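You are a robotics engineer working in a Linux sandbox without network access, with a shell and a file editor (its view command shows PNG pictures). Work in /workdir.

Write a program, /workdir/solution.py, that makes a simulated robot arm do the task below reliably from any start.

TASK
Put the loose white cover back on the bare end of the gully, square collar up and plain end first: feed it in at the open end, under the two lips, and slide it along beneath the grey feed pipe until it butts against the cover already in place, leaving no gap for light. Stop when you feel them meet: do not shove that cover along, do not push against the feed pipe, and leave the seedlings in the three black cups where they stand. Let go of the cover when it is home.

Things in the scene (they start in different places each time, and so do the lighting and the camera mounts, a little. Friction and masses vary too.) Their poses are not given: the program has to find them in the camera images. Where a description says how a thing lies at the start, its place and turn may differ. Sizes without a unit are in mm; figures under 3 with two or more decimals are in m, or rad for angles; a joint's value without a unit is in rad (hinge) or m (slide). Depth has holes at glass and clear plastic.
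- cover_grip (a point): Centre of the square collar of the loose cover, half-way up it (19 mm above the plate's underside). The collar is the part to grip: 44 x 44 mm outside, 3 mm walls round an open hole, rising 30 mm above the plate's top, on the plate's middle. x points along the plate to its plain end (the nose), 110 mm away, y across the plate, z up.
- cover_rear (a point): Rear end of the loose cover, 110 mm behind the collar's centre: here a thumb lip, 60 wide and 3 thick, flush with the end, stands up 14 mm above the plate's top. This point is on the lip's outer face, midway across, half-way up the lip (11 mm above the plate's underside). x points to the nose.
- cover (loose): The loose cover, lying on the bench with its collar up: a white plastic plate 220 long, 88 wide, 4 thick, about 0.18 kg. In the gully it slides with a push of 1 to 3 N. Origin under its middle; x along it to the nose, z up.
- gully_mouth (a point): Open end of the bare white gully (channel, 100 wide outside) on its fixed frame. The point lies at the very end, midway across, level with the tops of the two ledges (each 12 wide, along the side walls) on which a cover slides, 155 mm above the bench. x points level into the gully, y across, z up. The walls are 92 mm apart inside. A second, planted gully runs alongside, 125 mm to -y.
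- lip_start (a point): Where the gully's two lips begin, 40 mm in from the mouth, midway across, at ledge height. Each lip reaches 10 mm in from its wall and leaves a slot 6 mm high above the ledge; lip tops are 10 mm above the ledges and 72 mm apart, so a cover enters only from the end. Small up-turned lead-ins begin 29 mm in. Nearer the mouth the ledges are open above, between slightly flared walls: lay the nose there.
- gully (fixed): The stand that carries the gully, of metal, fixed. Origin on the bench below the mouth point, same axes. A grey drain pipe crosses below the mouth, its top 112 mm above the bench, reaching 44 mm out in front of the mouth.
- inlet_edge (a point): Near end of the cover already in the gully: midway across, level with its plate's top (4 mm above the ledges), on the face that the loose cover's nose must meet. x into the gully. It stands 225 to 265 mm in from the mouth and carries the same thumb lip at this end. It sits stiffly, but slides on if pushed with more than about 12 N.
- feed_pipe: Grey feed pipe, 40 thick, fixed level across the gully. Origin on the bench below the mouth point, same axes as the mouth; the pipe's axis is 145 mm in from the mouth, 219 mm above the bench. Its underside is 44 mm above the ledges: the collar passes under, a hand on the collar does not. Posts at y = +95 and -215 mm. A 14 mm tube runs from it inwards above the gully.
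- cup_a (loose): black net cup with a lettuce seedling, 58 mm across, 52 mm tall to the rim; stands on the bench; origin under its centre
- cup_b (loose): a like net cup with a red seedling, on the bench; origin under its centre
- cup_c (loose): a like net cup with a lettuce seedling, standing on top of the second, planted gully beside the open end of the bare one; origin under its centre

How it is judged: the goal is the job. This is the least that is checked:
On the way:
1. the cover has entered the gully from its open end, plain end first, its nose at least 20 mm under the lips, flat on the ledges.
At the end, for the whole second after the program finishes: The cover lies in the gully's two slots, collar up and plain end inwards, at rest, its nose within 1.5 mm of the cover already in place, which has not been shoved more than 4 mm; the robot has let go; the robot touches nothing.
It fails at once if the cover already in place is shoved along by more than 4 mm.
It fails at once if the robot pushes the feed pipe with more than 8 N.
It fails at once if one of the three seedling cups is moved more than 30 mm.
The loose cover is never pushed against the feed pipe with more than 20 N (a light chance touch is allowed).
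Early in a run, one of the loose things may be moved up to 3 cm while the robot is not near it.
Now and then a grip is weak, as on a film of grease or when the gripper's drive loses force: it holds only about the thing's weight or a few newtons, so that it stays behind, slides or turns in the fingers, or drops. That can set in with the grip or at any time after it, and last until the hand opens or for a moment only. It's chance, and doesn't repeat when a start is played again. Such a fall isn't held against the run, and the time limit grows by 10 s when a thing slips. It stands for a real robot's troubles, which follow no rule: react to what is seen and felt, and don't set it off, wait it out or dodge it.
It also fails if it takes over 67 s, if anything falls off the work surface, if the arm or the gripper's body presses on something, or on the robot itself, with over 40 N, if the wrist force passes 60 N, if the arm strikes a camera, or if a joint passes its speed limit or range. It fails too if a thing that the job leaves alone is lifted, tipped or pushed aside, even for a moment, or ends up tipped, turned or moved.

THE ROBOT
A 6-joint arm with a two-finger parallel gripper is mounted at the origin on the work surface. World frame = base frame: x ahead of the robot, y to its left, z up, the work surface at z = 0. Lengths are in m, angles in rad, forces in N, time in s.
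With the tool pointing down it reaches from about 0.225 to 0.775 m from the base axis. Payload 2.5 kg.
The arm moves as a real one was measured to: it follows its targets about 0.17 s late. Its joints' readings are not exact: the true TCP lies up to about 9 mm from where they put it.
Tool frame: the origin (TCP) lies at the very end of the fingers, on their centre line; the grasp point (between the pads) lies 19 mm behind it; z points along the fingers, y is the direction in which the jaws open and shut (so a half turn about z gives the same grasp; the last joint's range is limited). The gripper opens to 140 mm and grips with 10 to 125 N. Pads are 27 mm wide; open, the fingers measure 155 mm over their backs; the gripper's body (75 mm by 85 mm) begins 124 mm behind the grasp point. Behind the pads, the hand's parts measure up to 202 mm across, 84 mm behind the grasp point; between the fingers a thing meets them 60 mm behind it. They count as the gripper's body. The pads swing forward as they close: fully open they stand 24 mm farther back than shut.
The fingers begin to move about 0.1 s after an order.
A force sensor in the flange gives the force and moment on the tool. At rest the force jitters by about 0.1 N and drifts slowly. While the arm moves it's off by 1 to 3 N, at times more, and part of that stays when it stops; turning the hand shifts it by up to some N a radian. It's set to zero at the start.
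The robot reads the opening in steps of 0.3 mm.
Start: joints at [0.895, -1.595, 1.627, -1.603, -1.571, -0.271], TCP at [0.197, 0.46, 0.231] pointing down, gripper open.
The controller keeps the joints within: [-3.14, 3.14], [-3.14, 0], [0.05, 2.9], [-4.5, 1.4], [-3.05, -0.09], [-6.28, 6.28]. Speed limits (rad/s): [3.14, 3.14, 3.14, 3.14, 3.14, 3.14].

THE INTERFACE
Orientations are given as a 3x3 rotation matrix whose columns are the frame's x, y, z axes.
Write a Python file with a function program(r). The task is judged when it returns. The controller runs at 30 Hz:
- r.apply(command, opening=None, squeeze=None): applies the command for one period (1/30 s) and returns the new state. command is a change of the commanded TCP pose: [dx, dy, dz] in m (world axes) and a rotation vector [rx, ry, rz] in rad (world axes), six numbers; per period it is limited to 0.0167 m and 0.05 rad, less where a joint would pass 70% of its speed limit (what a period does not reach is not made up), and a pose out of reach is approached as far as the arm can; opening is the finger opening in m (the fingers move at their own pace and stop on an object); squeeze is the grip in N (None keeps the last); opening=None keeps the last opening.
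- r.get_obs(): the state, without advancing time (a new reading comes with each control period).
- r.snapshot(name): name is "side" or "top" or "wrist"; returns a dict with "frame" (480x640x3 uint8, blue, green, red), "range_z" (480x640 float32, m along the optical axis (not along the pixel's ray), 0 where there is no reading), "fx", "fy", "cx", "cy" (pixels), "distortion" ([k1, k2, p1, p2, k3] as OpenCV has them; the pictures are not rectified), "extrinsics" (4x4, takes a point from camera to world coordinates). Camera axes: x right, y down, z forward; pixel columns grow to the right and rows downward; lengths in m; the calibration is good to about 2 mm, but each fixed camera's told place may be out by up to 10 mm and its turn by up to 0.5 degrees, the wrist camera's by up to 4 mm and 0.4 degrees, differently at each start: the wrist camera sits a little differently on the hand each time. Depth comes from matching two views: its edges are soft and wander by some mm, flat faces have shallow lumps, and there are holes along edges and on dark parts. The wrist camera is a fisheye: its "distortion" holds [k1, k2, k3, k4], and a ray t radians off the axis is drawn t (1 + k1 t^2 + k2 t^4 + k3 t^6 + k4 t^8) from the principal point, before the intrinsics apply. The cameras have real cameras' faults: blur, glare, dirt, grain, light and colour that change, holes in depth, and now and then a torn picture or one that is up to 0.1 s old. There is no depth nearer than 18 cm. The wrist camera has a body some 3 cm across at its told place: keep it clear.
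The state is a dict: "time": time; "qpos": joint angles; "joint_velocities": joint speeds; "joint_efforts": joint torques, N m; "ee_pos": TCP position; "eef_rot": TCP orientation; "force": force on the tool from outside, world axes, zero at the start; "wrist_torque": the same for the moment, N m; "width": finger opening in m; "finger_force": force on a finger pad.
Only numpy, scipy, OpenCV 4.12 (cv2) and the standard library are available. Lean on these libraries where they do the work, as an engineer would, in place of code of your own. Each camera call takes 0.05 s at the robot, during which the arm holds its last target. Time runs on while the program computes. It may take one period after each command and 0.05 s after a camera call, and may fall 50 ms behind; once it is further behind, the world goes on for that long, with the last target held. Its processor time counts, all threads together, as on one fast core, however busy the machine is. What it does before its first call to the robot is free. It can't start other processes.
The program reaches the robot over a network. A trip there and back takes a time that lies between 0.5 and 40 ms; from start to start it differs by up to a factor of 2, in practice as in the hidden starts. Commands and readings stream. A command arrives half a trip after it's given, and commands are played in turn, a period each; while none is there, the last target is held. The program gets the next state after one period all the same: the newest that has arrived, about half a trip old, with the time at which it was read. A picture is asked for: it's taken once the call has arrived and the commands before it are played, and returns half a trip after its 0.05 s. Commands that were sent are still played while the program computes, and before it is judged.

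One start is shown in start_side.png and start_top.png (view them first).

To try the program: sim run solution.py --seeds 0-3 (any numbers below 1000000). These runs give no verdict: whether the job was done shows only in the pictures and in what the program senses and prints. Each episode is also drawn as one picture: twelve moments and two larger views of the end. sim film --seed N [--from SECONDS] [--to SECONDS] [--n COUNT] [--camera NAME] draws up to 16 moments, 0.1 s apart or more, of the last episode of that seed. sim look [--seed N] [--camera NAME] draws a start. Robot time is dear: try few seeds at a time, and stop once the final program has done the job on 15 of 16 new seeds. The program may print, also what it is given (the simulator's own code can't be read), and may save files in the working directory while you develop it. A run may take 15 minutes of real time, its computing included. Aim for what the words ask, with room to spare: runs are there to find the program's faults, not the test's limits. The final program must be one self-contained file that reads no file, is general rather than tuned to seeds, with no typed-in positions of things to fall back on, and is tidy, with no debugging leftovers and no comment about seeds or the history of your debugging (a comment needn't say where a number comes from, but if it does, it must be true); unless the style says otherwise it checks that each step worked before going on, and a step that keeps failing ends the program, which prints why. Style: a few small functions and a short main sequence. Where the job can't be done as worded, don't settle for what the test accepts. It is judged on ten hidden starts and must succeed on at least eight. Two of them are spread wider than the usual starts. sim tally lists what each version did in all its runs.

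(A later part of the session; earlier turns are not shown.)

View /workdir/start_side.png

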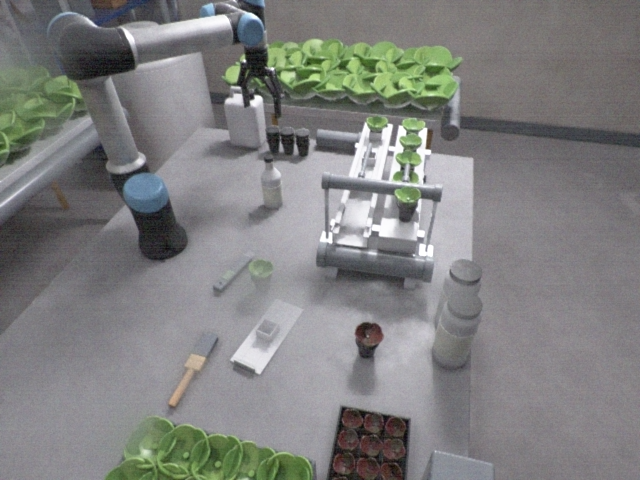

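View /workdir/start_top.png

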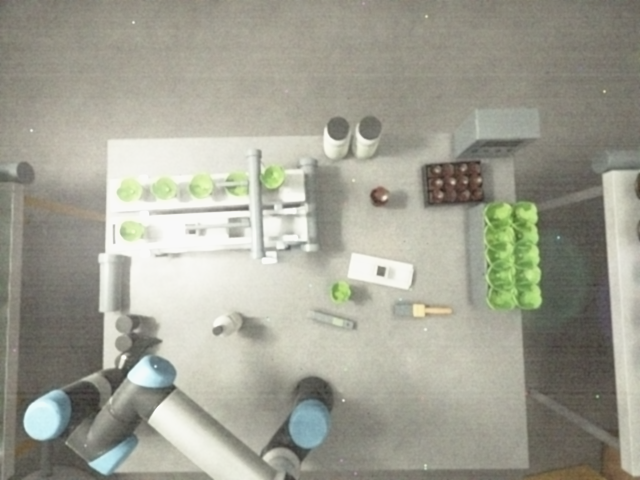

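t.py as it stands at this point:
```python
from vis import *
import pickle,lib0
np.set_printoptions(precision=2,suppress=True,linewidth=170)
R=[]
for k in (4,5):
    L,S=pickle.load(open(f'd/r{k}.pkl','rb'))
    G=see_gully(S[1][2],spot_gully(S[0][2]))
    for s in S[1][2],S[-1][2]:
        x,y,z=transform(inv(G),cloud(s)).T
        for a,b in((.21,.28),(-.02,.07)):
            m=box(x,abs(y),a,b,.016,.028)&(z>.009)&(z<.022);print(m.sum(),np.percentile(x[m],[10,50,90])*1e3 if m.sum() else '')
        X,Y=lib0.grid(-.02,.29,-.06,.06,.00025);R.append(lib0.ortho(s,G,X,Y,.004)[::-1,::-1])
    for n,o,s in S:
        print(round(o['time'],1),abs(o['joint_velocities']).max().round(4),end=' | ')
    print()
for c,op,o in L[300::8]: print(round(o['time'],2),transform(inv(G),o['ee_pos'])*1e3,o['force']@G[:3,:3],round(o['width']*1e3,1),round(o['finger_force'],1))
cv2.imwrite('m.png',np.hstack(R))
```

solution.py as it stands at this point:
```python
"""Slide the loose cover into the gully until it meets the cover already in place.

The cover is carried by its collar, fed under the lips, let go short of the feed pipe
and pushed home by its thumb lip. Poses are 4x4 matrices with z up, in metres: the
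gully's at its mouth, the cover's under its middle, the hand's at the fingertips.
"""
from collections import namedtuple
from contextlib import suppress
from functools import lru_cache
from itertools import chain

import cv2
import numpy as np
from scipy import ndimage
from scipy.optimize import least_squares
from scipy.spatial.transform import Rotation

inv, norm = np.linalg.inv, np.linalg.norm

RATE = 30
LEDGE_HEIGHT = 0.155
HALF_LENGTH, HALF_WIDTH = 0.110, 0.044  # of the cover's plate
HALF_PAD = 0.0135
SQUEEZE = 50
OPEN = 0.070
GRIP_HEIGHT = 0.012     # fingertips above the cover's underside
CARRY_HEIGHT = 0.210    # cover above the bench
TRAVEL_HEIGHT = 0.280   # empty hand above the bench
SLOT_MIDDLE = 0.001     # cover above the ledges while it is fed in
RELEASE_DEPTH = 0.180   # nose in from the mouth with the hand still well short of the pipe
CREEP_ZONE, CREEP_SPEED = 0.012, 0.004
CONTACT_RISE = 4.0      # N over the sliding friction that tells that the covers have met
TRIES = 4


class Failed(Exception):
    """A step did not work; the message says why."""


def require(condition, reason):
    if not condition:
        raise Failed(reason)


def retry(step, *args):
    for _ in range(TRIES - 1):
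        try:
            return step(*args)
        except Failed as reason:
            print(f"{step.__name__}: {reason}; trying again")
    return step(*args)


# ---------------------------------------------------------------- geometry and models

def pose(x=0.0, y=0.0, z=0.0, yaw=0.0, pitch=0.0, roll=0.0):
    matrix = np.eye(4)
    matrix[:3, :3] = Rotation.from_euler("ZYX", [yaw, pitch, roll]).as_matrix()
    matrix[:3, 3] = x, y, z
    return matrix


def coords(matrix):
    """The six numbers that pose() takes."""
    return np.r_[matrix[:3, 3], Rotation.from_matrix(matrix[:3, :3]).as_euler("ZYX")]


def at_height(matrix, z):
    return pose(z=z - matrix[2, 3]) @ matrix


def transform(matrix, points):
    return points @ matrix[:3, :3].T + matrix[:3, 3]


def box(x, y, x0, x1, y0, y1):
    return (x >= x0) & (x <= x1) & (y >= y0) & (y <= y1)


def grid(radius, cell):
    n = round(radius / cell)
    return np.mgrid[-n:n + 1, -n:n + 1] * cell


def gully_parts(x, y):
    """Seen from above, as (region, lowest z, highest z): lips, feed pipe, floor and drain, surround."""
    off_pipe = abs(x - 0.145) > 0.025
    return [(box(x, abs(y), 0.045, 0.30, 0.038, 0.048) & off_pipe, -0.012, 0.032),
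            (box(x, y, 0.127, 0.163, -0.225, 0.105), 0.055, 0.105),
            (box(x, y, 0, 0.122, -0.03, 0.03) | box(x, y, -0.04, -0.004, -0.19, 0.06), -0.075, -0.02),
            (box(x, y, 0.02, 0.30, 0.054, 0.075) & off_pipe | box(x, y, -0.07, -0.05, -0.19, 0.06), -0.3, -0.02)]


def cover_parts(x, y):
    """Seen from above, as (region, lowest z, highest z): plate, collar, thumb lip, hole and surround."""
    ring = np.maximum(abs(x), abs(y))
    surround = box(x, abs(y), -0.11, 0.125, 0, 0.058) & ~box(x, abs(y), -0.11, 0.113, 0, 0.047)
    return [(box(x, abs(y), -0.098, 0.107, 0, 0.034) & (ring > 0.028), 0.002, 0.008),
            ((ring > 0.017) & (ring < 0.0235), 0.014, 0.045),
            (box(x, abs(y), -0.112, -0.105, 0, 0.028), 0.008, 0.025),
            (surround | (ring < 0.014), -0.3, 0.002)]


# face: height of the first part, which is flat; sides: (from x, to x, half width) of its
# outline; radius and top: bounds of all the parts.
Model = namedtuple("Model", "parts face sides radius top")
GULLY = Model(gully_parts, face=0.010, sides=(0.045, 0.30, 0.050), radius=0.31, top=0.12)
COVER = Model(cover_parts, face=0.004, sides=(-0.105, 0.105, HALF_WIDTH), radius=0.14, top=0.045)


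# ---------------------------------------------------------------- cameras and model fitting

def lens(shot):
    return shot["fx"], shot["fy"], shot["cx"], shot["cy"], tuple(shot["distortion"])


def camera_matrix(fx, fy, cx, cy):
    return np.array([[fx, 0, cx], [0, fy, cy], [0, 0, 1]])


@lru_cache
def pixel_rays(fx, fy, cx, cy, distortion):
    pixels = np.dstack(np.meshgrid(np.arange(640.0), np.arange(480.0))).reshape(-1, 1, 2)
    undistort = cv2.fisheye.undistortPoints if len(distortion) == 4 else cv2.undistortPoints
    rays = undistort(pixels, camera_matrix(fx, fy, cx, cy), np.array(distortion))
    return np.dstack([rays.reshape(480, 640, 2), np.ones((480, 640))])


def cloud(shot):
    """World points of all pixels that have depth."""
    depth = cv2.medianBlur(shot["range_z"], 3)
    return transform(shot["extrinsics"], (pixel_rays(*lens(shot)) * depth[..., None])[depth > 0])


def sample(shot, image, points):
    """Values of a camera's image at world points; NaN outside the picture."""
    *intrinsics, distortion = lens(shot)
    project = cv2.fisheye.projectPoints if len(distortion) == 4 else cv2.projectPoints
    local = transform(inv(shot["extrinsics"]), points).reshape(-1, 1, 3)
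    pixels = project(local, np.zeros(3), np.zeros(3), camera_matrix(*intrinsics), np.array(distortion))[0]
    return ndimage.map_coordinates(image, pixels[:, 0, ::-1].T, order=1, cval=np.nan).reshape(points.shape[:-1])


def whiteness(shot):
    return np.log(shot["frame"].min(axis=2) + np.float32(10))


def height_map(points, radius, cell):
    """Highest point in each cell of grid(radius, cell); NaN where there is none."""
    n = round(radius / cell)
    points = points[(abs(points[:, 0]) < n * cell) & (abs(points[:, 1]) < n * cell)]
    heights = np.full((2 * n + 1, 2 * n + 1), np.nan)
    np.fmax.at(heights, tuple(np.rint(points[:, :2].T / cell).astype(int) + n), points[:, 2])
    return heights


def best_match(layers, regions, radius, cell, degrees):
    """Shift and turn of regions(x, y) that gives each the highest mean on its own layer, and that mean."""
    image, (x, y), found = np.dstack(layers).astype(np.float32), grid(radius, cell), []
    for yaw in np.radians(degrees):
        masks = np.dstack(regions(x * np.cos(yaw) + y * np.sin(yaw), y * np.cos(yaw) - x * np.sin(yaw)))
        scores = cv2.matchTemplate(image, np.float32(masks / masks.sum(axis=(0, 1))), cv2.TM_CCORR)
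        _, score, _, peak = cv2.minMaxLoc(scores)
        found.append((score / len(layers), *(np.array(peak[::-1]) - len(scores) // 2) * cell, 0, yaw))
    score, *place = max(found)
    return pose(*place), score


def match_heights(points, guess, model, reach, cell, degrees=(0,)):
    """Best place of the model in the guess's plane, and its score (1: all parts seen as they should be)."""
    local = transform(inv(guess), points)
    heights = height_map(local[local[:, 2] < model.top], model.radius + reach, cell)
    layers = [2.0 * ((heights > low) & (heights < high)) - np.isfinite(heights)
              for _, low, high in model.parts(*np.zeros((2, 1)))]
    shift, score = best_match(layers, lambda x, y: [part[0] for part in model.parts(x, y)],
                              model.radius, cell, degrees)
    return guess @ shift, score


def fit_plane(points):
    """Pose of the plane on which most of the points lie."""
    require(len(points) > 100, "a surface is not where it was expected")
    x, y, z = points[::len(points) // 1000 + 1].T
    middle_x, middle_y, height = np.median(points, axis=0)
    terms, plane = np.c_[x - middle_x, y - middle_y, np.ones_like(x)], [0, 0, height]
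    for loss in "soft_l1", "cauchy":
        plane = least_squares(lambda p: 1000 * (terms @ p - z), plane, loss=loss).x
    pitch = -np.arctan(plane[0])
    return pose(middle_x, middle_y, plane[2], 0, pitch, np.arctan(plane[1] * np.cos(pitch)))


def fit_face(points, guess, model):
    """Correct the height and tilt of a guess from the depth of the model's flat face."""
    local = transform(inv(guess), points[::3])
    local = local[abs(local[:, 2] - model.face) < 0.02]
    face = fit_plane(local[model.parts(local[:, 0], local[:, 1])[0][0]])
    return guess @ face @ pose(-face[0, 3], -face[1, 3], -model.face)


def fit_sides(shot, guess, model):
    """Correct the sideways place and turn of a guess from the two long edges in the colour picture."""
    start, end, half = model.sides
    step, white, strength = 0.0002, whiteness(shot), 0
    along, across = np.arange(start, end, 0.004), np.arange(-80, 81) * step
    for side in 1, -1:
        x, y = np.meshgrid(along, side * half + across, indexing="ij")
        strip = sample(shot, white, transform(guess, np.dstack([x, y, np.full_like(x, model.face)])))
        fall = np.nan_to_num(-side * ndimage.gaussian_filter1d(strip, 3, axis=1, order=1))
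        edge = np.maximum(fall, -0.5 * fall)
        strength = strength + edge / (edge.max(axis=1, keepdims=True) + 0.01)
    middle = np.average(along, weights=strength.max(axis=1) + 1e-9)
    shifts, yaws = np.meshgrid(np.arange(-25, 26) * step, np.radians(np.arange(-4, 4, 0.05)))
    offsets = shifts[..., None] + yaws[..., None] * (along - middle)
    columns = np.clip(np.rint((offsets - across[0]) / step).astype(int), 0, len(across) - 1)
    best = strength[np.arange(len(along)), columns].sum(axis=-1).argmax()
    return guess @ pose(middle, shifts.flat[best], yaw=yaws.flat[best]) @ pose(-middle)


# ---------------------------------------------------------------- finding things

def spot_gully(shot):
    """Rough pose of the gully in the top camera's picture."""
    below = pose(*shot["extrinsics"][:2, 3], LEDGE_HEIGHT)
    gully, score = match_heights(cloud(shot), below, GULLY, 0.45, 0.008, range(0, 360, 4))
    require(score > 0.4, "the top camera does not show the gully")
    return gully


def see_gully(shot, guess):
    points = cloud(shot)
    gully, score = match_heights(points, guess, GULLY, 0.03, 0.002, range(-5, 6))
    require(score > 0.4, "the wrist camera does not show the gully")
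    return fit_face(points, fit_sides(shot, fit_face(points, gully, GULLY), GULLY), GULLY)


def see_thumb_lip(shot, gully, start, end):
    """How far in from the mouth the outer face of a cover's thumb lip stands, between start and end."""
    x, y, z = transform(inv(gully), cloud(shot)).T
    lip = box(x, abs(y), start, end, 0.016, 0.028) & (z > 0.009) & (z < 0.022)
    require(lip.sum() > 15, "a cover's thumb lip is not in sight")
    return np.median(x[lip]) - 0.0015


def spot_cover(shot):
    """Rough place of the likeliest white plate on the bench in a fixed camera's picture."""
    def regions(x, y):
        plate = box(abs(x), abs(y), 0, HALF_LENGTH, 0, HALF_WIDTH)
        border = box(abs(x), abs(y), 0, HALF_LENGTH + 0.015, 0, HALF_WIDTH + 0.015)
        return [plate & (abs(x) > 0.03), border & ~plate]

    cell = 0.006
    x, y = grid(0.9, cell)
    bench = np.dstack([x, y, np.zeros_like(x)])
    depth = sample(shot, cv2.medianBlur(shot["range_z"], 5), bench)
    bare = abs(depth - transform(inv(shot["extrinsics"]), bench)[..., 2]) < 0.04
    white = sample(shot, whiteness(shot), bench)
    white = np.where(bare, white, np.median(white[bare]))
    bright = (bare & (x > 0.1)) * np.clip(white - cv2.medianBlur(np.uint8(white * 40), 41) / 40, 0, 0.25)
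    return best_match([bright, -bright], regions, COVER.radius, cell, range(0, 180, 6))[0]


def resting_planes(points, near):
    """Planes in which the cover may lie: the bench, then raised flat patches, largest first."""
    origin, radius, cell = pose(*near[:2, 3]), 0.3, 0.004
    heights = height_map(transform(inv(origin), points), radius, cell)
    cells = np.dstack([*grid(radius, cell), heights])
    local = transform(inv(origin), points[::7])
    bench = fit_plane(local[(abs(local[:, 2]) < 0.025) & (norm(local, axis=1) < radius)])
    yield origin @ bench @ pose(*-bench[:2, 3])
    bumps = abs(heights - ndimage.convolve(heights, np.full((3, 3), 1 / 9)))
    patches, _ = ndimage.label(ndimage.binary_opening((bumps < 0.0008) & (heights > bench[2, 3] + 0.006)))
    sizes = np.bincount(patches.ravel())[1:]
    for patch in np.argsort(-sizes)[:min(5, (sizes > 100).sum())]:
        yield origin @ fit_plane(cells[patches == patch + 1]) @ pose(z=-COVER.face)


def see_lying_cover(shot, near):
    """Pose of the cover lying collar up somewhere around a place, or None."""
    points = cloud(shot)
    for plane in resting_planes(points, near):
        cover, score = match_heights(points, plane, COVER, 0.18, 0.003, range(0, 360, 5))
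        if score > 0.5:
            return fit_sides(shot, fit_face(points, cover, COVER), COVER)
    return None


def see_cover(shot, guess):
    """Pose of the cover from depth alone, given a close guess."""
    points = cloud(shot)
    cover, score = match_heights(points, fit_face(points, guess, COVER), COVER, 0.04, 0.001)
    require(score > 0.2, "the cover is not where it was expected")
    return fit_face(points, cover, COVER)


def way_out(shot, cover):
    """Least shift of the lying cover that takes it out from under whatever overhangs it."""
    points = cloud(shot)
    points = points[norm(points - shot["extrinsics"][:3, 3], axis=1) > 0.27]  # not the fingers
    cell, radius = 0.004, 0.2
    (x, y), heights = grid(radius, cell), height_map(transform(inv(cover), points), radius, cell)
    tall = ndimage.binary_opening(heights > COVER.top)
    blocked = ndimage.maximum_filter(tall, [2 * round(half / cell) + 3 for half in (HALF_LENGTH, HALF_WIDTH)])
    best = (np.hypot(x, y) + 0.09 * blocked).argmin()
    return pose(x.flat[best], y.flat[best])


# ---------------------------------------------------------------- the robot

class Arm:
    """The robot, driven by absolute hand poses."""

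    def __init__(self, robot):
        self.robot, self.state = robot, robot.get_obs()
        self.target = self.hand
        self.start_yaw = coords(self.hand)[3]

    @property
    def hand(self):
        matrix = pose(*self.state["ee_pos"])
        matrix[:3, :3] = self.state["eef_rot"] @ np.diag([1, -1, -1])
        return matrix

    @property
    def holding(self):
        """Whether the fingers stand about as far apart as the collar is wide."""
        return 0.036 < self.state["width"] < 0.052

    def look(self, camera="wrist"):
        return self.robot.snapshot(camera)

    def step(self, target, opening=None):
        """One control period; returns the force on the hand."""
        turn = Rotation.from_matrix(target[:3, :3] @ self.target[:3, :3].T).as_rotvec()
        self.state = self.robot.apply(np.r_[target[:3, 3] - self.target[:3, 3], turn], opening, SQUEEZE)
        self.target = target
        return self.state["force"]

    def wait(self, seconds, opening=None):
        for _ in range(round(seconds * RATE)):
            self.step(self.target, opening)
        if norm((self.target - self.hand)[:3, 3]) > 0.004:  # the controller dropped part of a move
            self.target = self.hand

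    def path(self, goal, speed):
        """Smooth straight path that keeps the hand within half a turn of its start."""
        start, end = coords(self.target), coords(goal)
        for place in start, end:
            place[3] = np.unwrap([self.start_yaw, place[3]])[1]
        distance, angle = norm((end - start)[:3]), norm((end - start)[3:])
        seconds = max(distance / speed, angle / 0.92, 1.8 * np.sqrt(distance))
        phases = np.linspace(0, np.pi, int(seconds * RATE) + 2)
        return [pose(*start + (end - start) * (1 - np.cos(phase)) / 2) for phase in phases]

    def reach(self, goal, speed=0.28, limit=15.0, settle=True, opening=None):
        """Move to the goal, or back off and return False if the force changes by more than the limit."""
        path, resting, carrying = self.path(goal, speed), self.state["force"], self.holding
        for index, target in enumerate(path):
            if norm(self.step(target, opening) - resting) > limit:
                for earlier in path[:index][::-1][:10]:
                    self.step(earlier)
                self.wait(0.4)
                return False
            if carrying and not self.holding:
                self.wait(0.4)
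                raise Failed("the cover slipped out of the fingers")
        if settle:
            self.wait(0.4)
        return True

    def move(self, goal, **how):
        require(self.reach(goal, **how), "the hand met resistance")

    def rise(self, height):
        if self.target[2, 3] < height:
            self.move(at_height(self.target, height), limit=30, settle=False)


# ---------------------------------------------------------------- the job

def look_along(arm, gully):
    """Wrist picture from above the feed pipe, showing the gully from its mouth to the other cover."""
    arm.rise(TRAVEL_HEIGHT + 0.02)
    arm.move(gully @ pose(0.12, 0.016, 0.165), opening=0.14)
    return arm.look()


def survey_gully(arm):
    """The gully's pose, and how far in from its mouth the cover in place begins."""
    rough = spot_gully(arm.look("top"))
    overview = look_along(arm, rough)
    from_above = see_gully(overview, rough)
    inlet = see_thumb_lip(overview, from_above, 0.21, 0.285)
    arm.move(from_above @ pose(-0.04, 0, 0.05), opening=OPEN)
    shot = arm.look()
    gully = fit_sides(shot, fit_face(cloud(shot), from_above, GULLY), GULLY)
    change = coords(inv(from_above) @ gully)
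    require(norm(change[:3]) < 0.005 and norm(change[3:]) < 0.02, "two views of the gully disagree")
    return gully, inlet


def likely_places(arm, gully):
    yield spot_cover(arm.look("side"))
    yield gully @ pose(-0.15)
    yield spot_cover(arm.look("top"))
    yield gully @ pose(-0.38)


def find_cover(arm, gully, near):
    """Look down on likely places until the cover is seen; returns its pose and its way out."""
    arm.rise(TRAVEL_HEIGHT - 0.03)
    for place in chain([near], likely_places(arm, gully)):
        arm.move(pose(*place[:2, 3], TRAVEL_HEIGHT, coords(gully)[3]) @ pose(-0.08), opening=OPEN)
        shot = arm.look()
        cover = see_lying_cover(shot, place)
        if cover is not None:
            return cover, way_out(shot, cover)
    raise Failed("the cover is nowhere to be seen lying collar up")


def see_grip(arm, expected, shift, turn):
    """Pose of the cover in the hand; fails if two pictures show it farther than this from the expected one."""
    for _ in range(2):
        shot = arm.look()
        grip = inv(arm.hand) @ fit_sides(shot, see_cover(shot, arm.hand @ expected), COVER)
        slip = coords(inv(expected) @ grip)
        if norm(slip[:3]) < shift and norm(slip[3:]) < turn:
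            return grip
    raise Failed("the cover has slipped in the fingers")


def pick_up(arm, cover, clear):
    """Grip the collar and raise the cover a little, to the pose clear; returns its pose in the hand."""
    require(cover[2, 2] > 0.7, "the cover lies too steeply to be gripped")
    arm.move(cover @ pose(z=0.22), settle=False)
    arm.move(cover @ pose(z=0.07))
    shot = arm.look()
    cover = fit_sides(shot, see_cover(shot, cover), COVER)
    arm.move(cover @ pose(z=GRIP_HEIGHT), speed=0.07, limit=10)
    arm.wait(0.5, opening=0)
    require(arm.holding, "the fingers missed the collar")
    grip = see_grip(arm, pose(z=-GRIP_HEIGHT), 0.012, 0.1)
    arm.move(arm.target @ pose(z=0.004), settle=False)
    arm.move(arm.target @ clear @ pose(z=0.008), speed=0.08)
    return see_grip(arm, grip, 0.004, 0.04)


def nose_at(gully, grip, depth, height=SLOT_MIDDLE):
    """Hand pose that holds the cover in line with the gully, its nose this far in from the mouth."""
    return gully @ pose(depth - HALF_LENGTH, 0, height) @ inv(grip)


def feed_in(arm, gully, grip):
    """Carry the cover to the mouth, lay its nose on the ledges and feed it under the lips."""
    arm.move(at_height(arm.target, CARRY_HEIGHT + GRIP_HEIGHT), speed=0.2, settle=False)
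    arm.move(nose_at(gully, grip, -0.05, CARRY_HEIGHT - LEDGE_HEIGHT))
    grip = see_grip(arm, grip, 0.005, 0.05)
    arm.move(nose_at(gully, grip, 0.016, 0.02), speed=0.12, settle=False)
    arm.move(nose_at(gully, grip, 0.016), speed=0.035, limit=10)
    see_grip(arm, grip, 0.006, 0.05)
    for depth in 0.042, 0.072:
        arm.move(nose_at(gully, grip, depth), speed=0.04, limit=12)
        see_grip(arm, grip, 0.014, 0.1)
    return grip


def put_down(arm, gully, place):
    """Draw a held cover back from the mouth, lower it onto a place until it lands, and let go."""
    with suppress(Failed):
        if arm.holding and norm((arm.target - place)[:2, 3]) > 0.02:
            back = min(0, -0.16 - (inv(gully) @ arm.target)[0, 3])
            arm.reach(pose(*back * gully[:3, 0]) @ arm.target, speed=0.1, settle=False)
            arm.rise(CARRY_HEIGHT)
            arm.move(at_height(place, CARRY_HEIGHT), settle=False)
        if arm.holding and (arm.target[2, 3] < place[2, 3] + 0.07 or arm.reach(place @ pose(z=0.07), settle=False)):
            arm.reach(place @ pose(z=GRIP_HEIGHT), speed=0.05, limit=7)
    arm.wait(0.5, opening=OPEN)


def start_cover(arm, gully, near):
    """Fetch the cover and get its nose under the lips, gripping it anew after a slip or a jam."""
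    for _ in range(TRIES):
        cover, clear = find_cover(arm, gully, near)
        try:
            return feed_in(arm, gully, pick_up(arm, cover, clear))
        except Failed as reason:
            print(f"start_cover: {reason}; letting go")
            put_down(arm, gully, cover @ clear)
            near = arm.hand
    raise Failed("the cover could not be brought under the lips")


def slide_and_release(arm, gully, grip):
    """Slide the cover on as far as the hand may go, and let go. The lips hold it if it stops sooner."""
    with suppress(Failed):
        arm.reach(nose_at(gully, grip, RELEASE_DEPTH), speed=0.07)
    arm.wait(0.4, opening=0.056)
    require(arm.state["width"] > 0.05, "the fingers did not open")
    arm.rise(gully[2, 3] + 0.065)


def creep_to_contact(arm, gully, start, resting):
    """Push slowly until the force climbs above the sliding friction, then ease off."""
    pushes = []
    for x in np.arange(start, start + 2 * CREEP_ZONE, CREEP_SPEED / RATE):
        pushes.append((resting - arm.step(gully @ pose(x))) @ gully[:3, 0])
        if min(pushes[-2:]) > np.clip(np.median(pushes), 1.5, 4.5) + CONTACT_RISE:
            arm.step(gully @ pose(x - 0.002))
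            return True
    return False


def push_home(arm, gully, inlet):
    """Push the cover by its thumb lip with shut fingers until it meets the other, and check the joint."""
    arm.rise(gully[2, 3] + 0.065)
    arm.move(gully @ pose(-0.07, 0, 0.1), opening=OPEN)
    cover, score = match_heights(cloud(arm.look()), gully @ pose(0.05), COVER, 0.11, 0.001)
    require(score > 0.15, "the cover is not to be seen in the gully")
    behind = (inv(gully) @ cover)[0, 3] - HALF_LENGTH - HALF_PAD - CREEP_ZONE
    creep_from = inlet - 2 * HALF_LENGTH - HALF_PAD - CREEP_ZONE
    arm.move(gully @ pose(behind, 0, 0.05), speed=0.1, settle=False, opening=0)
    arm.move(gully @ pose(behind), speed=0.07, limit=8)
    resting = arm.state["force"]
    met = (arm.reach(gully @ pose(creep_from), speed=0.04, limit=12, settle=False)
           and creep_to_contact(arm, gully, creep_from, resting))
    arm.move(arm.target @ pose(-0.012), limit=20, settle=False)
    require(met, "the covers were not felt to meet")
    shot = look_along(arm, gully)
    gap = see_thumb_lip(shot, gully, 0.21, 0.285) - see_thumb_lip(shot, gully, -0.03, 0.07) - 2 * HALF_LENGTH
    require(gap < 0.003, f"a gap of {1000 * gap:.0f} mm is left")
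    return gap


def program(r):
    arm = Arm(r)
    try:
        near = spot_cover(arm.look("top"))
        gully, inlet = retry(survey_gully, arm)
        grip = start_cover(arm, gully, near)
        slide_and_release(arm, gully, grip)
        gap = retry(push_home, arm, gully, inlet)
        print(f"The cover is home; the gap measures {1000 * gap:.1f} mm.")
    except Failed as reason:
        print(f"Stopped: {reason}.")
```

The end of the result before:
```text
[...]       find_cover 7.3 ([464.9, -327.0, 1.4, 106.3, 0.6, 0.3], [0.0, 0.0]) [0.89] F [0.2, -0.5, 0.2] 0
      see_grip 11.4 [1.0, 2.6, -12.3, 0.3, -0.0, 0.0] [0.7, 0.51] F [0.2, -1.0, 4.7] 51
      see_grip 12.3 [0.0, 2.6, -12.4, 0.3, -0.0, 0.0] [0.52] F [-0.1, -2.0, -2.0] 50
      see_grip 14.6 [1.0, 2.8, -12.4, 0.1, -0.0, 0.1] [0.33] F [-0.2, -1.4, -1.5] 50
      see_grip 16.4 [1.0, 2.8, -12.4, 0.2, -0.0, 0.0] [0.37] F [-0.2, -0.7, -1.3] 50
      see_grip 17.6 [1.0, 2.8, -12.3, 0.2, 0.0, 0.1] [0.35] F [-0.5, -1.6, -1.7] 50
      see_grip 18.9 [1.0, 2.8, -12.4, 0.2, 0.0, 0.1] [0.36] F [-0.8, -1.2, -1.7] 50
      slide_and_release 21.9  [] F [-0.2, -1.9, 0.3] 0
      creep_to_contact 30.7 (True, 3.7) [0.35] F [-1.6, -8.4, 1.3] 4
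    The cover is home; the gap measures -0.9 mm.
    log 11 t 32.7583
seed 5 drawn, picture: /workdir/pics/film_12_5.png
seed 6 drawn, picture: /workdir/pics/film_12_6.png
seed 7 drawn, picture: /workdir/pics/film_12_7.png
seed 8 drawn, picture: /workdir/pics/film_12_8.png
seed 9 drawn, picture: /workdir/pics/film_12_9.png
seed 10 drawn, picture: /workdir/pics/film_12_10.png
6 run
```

```bash
cd /workdir; cat > seam.py <<'E'
from solution import *
import pickle,lib0,sys
A=[]
for k in sys.argv[1:]:
    L,S=pickle.load(open(f'd/r{k}.pkl','rb'))
    W=[s for n,o,s in S if n=='wrist']
    G=see_gully(W[0],spot_gully(S[0][2]));i=see_thumb_lip(W[0],G,.21,.285);j=see_thumb_lip(W[-1],G,.21,.285)
    X,Y=lib0.grid(-.02,.02,-.055,.055,.00025)
    col=[lib0.ortho(s,G@pose(x),X,Y,.004)[::-1,::-1] for s,x in((W[0],i),(W[-1],i),(W[-1],i-.22))]
    col=[c.copy() for c in col]
    for c in col: c[80,::8]=0,0,255
    X,Y=lib0.grid(.004,.1,-.03,.03,.00025)
    p=[np.gradient(cv2.GaussianBlur(lib0.ortho(s,G@pose(i),X,Y,.02).astype(float).mean(2),(0,0),3)[:,np.r_[30:75,165:210]].mean(1)) for s in(W[0],W[-1])]
    print(k,'shove by depth %.1f'%((j-i)*1e3))
    A.append(cv2.putText(np.vstack(col),k,(5,25),0,.8,(0,255,255),2))
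while len(A)%4:A.append(A[0]*0)
cv2.imwrite('m.png',np.vstack([np.hstack(A[i:i+4]) for i in range(0,len(A),4)]))
E
python3 seam.py 6 7 8 9 10 11; python3 -c "
import pickle,cv2,numpy as np
R=[]
for k in 6,10:
    L,S=pickle.load(open(f'd/r{k}.pkl','rb'));R.append(np.hstack([S[i][2]['frame'] for i in (4,6,7)]))
cv2.imwrite('m2.png',np.vstack(R))"
```

View /workdir/m.png

View /workdir/m2.png

```text
6 shove by depth -0.8
7 shove by depth -0.6
8 shove by depth -0.2
9 shove by depth -1.1
10 shove by depth -0.8
11 shove by depth -0.8
```

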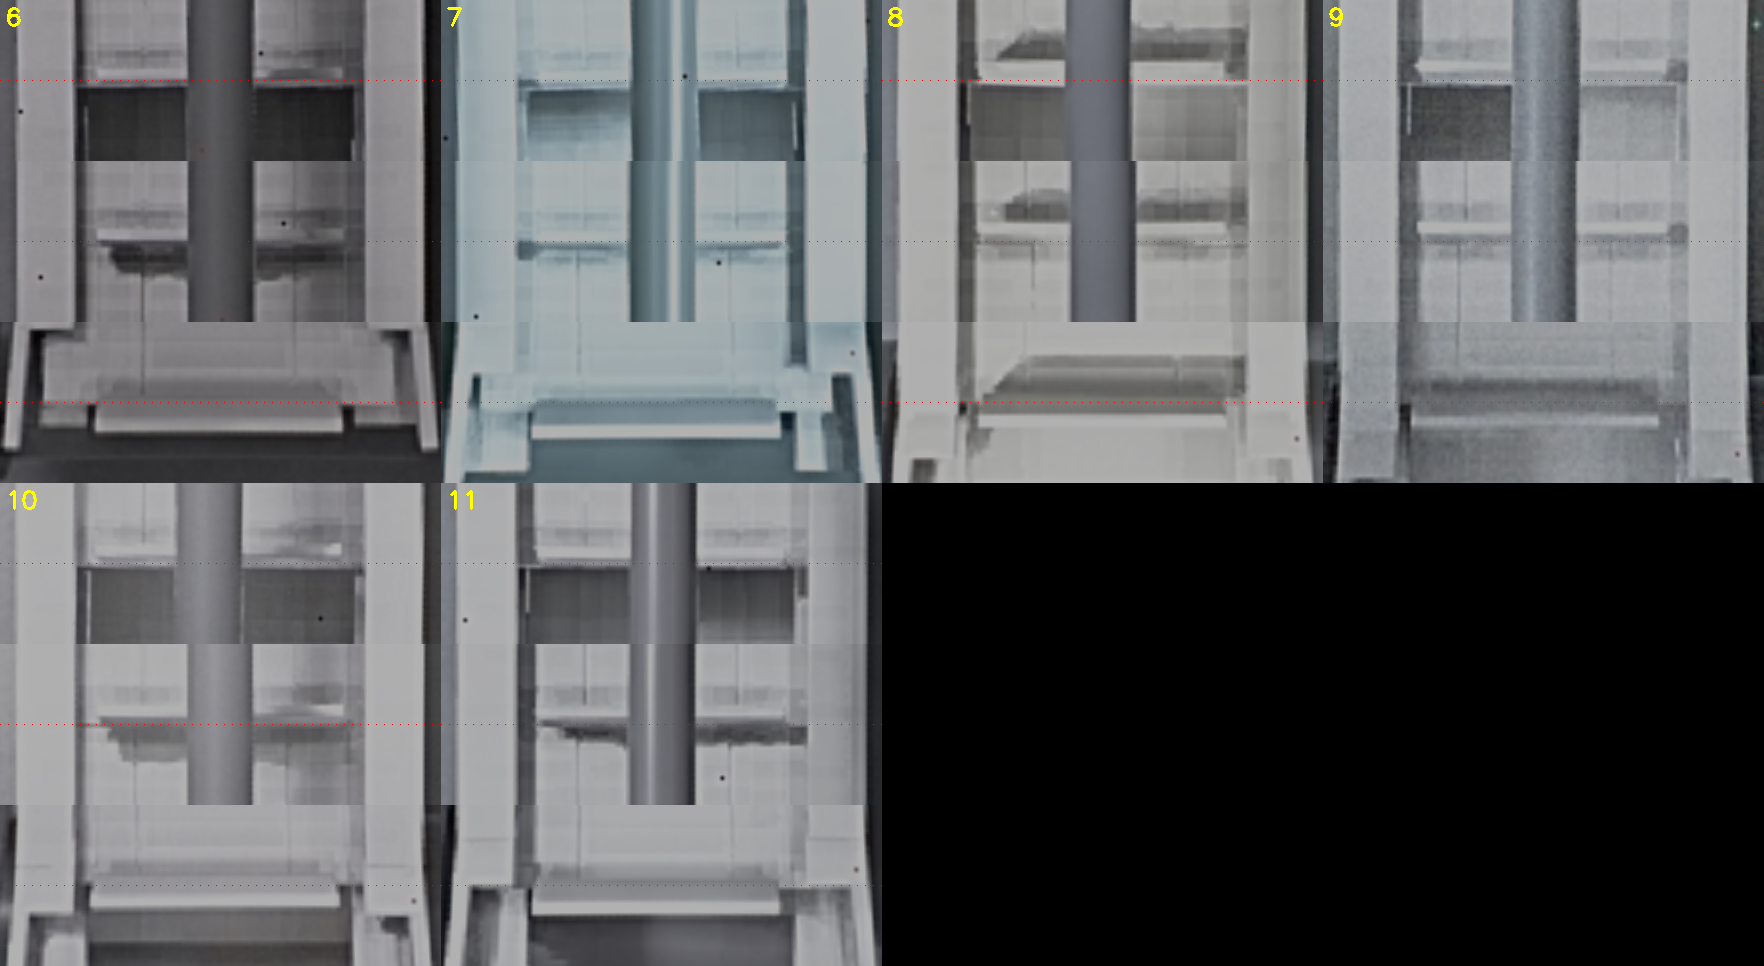

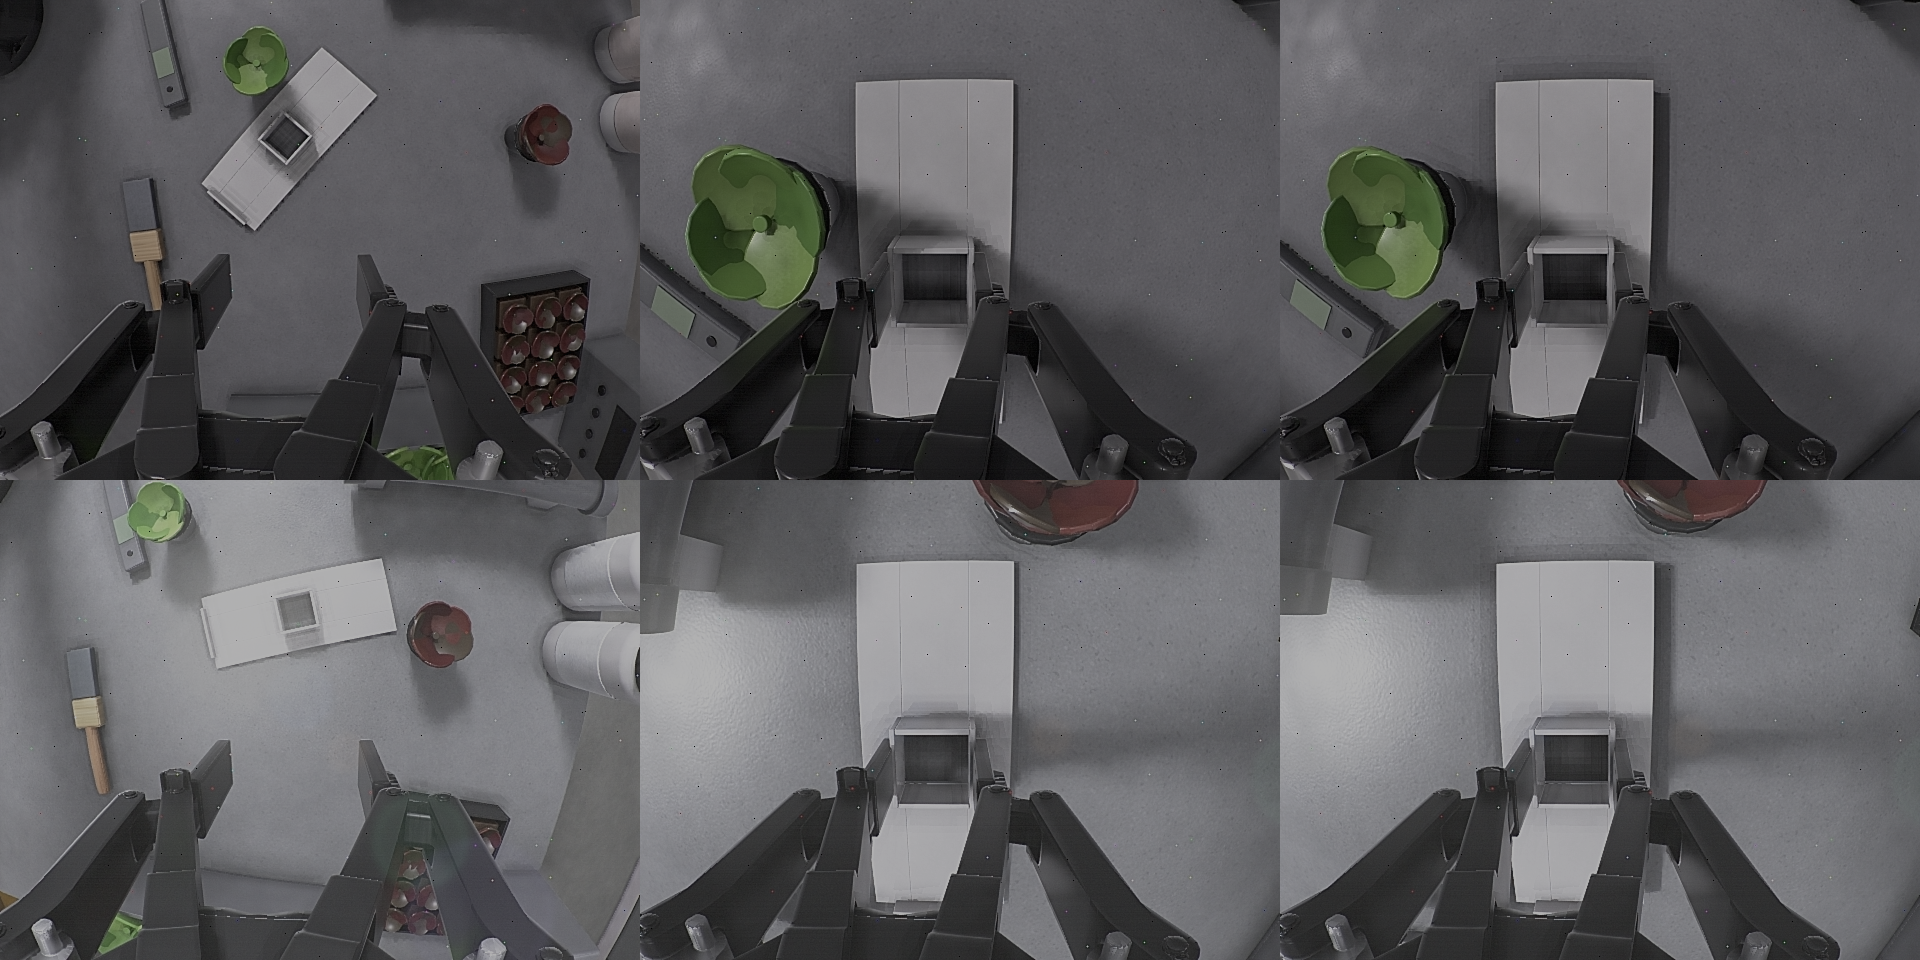

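```bash
cd /workdir; python3 - <<'E'
s=open('solution.py').read()
s=s.replace('''    tall = ndimage.binary_opening(heights > COVER.top)
    blocked = ndimage.maximum_filter(tall, [''','''    itself = box(abs(x), abs(y), 0, HALF_LENGTH + 0.01, 0, HALF_WIDTH + 0.01)
    things = ndimage.binary_opening(heights > np.where(itself, COVER.top, 0.006))
    blocked = ndimage.maximum_filter(things, [''').replace("that takes it out from under whatever overhangs it.","that takes it out from under any overhang to a free place.")
open('solution.py','w').write(s)
E
cat > inj.py <<'E'

_st={'n':0,'t0':None,'done':False}
_sg=see_grip
def see_grip(arm,*a):
    v=_sg(arm,*a); _st['n']+=1
    if _st['n']==_AFTER: _st['t0']=arm.state['time']+_DELAY
    return v
_ap=_R.apply
def _apply(s,c,opening=None,squeeze=None):
    if _st['t0'] and not _st['done'] and opening is None:
        dt=s.r.get_obs()['time']-_st['t0']
        if dt>_LAST: opening=0; _st['done']=True
        elif dt>0: opening=_W
    elif _st['t0'] and opening: _st['done']=True
    return _ap(s,c,opening,squeeze)
_R.apply=_apply
E
mk(){ (cat solution.py wrap.py; echo "_AFTER,_DELAY,_LAST,_W=$2"; cat inj.py) > f$1.py; sim run f$1.py --seeds $3 | grep -v "see_grip [0-9]"; }
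mk a 2,1.9,0.4,0.046 11; mk b 4,0.3,0.5,0.046 12; mk c 6,0.3,5,0.046 13
```

```text
seed 11: ran (65.2 s, 8.55 s of it while the program computed)
  peaks (forces smoothed over 0.04 s; joint_speed as a share of its limit): {'wrist_N': 9.28, 'joint_speed': 0.52}
  printed:
      survey_gully 5.2 ([503.3, -14.5, 156.9, 81.7, 0.5, -1.0], 234.2) [0.9, 0.71] F [0.5, 0.1, 0.3] 0
      find_cover 23.4 ([418.1, -409.7, 1.2, -52.4, -0.9, -0.3], [0.0, 0.0]) [0.17, 0.28, 0.35, 0.27, 0.13, 0.2, 0.09, 0.31, 0.13, 0.09, 0.25, 0.17, 0.68] F [0.3, 0.2, -0.4] 0
    start_cover: the cover slipped out of the fingers; letting go
      put_down 33.8  [] F [-1.4, 0.4, -0.0] 0
      find_cover 35.9 ([439.4, -349.2, 2.1, -17.0, -0.8, -0.7], [0.0, 0.0]) [0.87] F [0.6, 0.0, 0.2] 0
      slide_and_release 53.0  [] F [-0.4, -0.2, 0.3] 0
      creep_to_contact 61.6 (True, 4.4) [0.31] F [-1.2, -8.6, 3.2] 4
    The cover is home; the gap measures 0.1 mm.
    log 12 t 63.7583
seed 11 drawn, picture: /workdir/pics/film_13_11.png
1 run
seed 12: ran (48.98 s, 3.28 s of it while the program computed)
  peaks (forces smoothed over 0.04 s; joint_speed as a share of its limit): {'wrist_N': 8.38, 'joint_speed': 0.51}
  printed:
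      survey_gully 5.2 ([596.4, 29.5, 162.5, 84.5, 0.2, -0.4], 258.5) [0.89, 0.66] F [-0.2, -0.0, 0.2] 0
      find_cover 7.2 ([428.8, -185.0, 7.0, -171.6, 0.0, 0.3], [0.0, 0.0]) [0.89] F [-0.2, 0.1, 0.1] 0
      see_grip FAILED 20.3 []
    start_cover: a surface is not where it was expected; letting go
      put_down 20.8  [] F [-0.2, -0.6, 0.2] 0
      find_cover 22.3 ([586.4, -64.4, 68.7, 84.3, -34.6, -0.5], [0.0, 0.0]) [0.27, 0.8] F [-0.5, -0.1, -0.1] 0
      slide_and_release 37.2  [] F [0.1, -0.3, -0.1] 0
      creep_to_contact 45.5 (True, 0.8) [0.34] F [-1.9, -8.0, 1.6] 4
    The cover is home; the gap measures -1.2 mm.
    log 13 t 47.575
seed 12 drawn, picture: /workdir/pics/film_14_12.png
1 run
seed 13: ran (45.5 s, 2.17 s of it while the program computed)
  peaks (forces smoothed over 0.04 s; joint_speed as a share of its limit): {'wrist_N': 13.1, 'joint_speed': 0.5}
  printed:
      survey_gully 5.2 ([517.9, -12.4, 159.9, 86.7, 0.1, -0.8], 230.1) [0.91, 0.66] F [0.1, -0.4, 0.7] 0
      find_cover 7.2 ([452.6, -296.6, 4.6, -136.4, 0.2, 0.6], [0.0, 0.0]) [0.92] F [0.7, -0.5, 0.2] 0
      slide_and_release 25.7  [] F [0.7, -0.7, -0.3] 0
    push_home: the covers were not felt to meet; trying again
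      creep_to_contact 42.0 (True, 0.3) [0.27, 0.44] F [-0.4, -8.3, 1.1] 4
    The cover is home; the gap measures 1.6 mm.
    log 14 t 44.125
seed 13 drawn, picture: /workdir/pics/film_15_13.png
1 run
```

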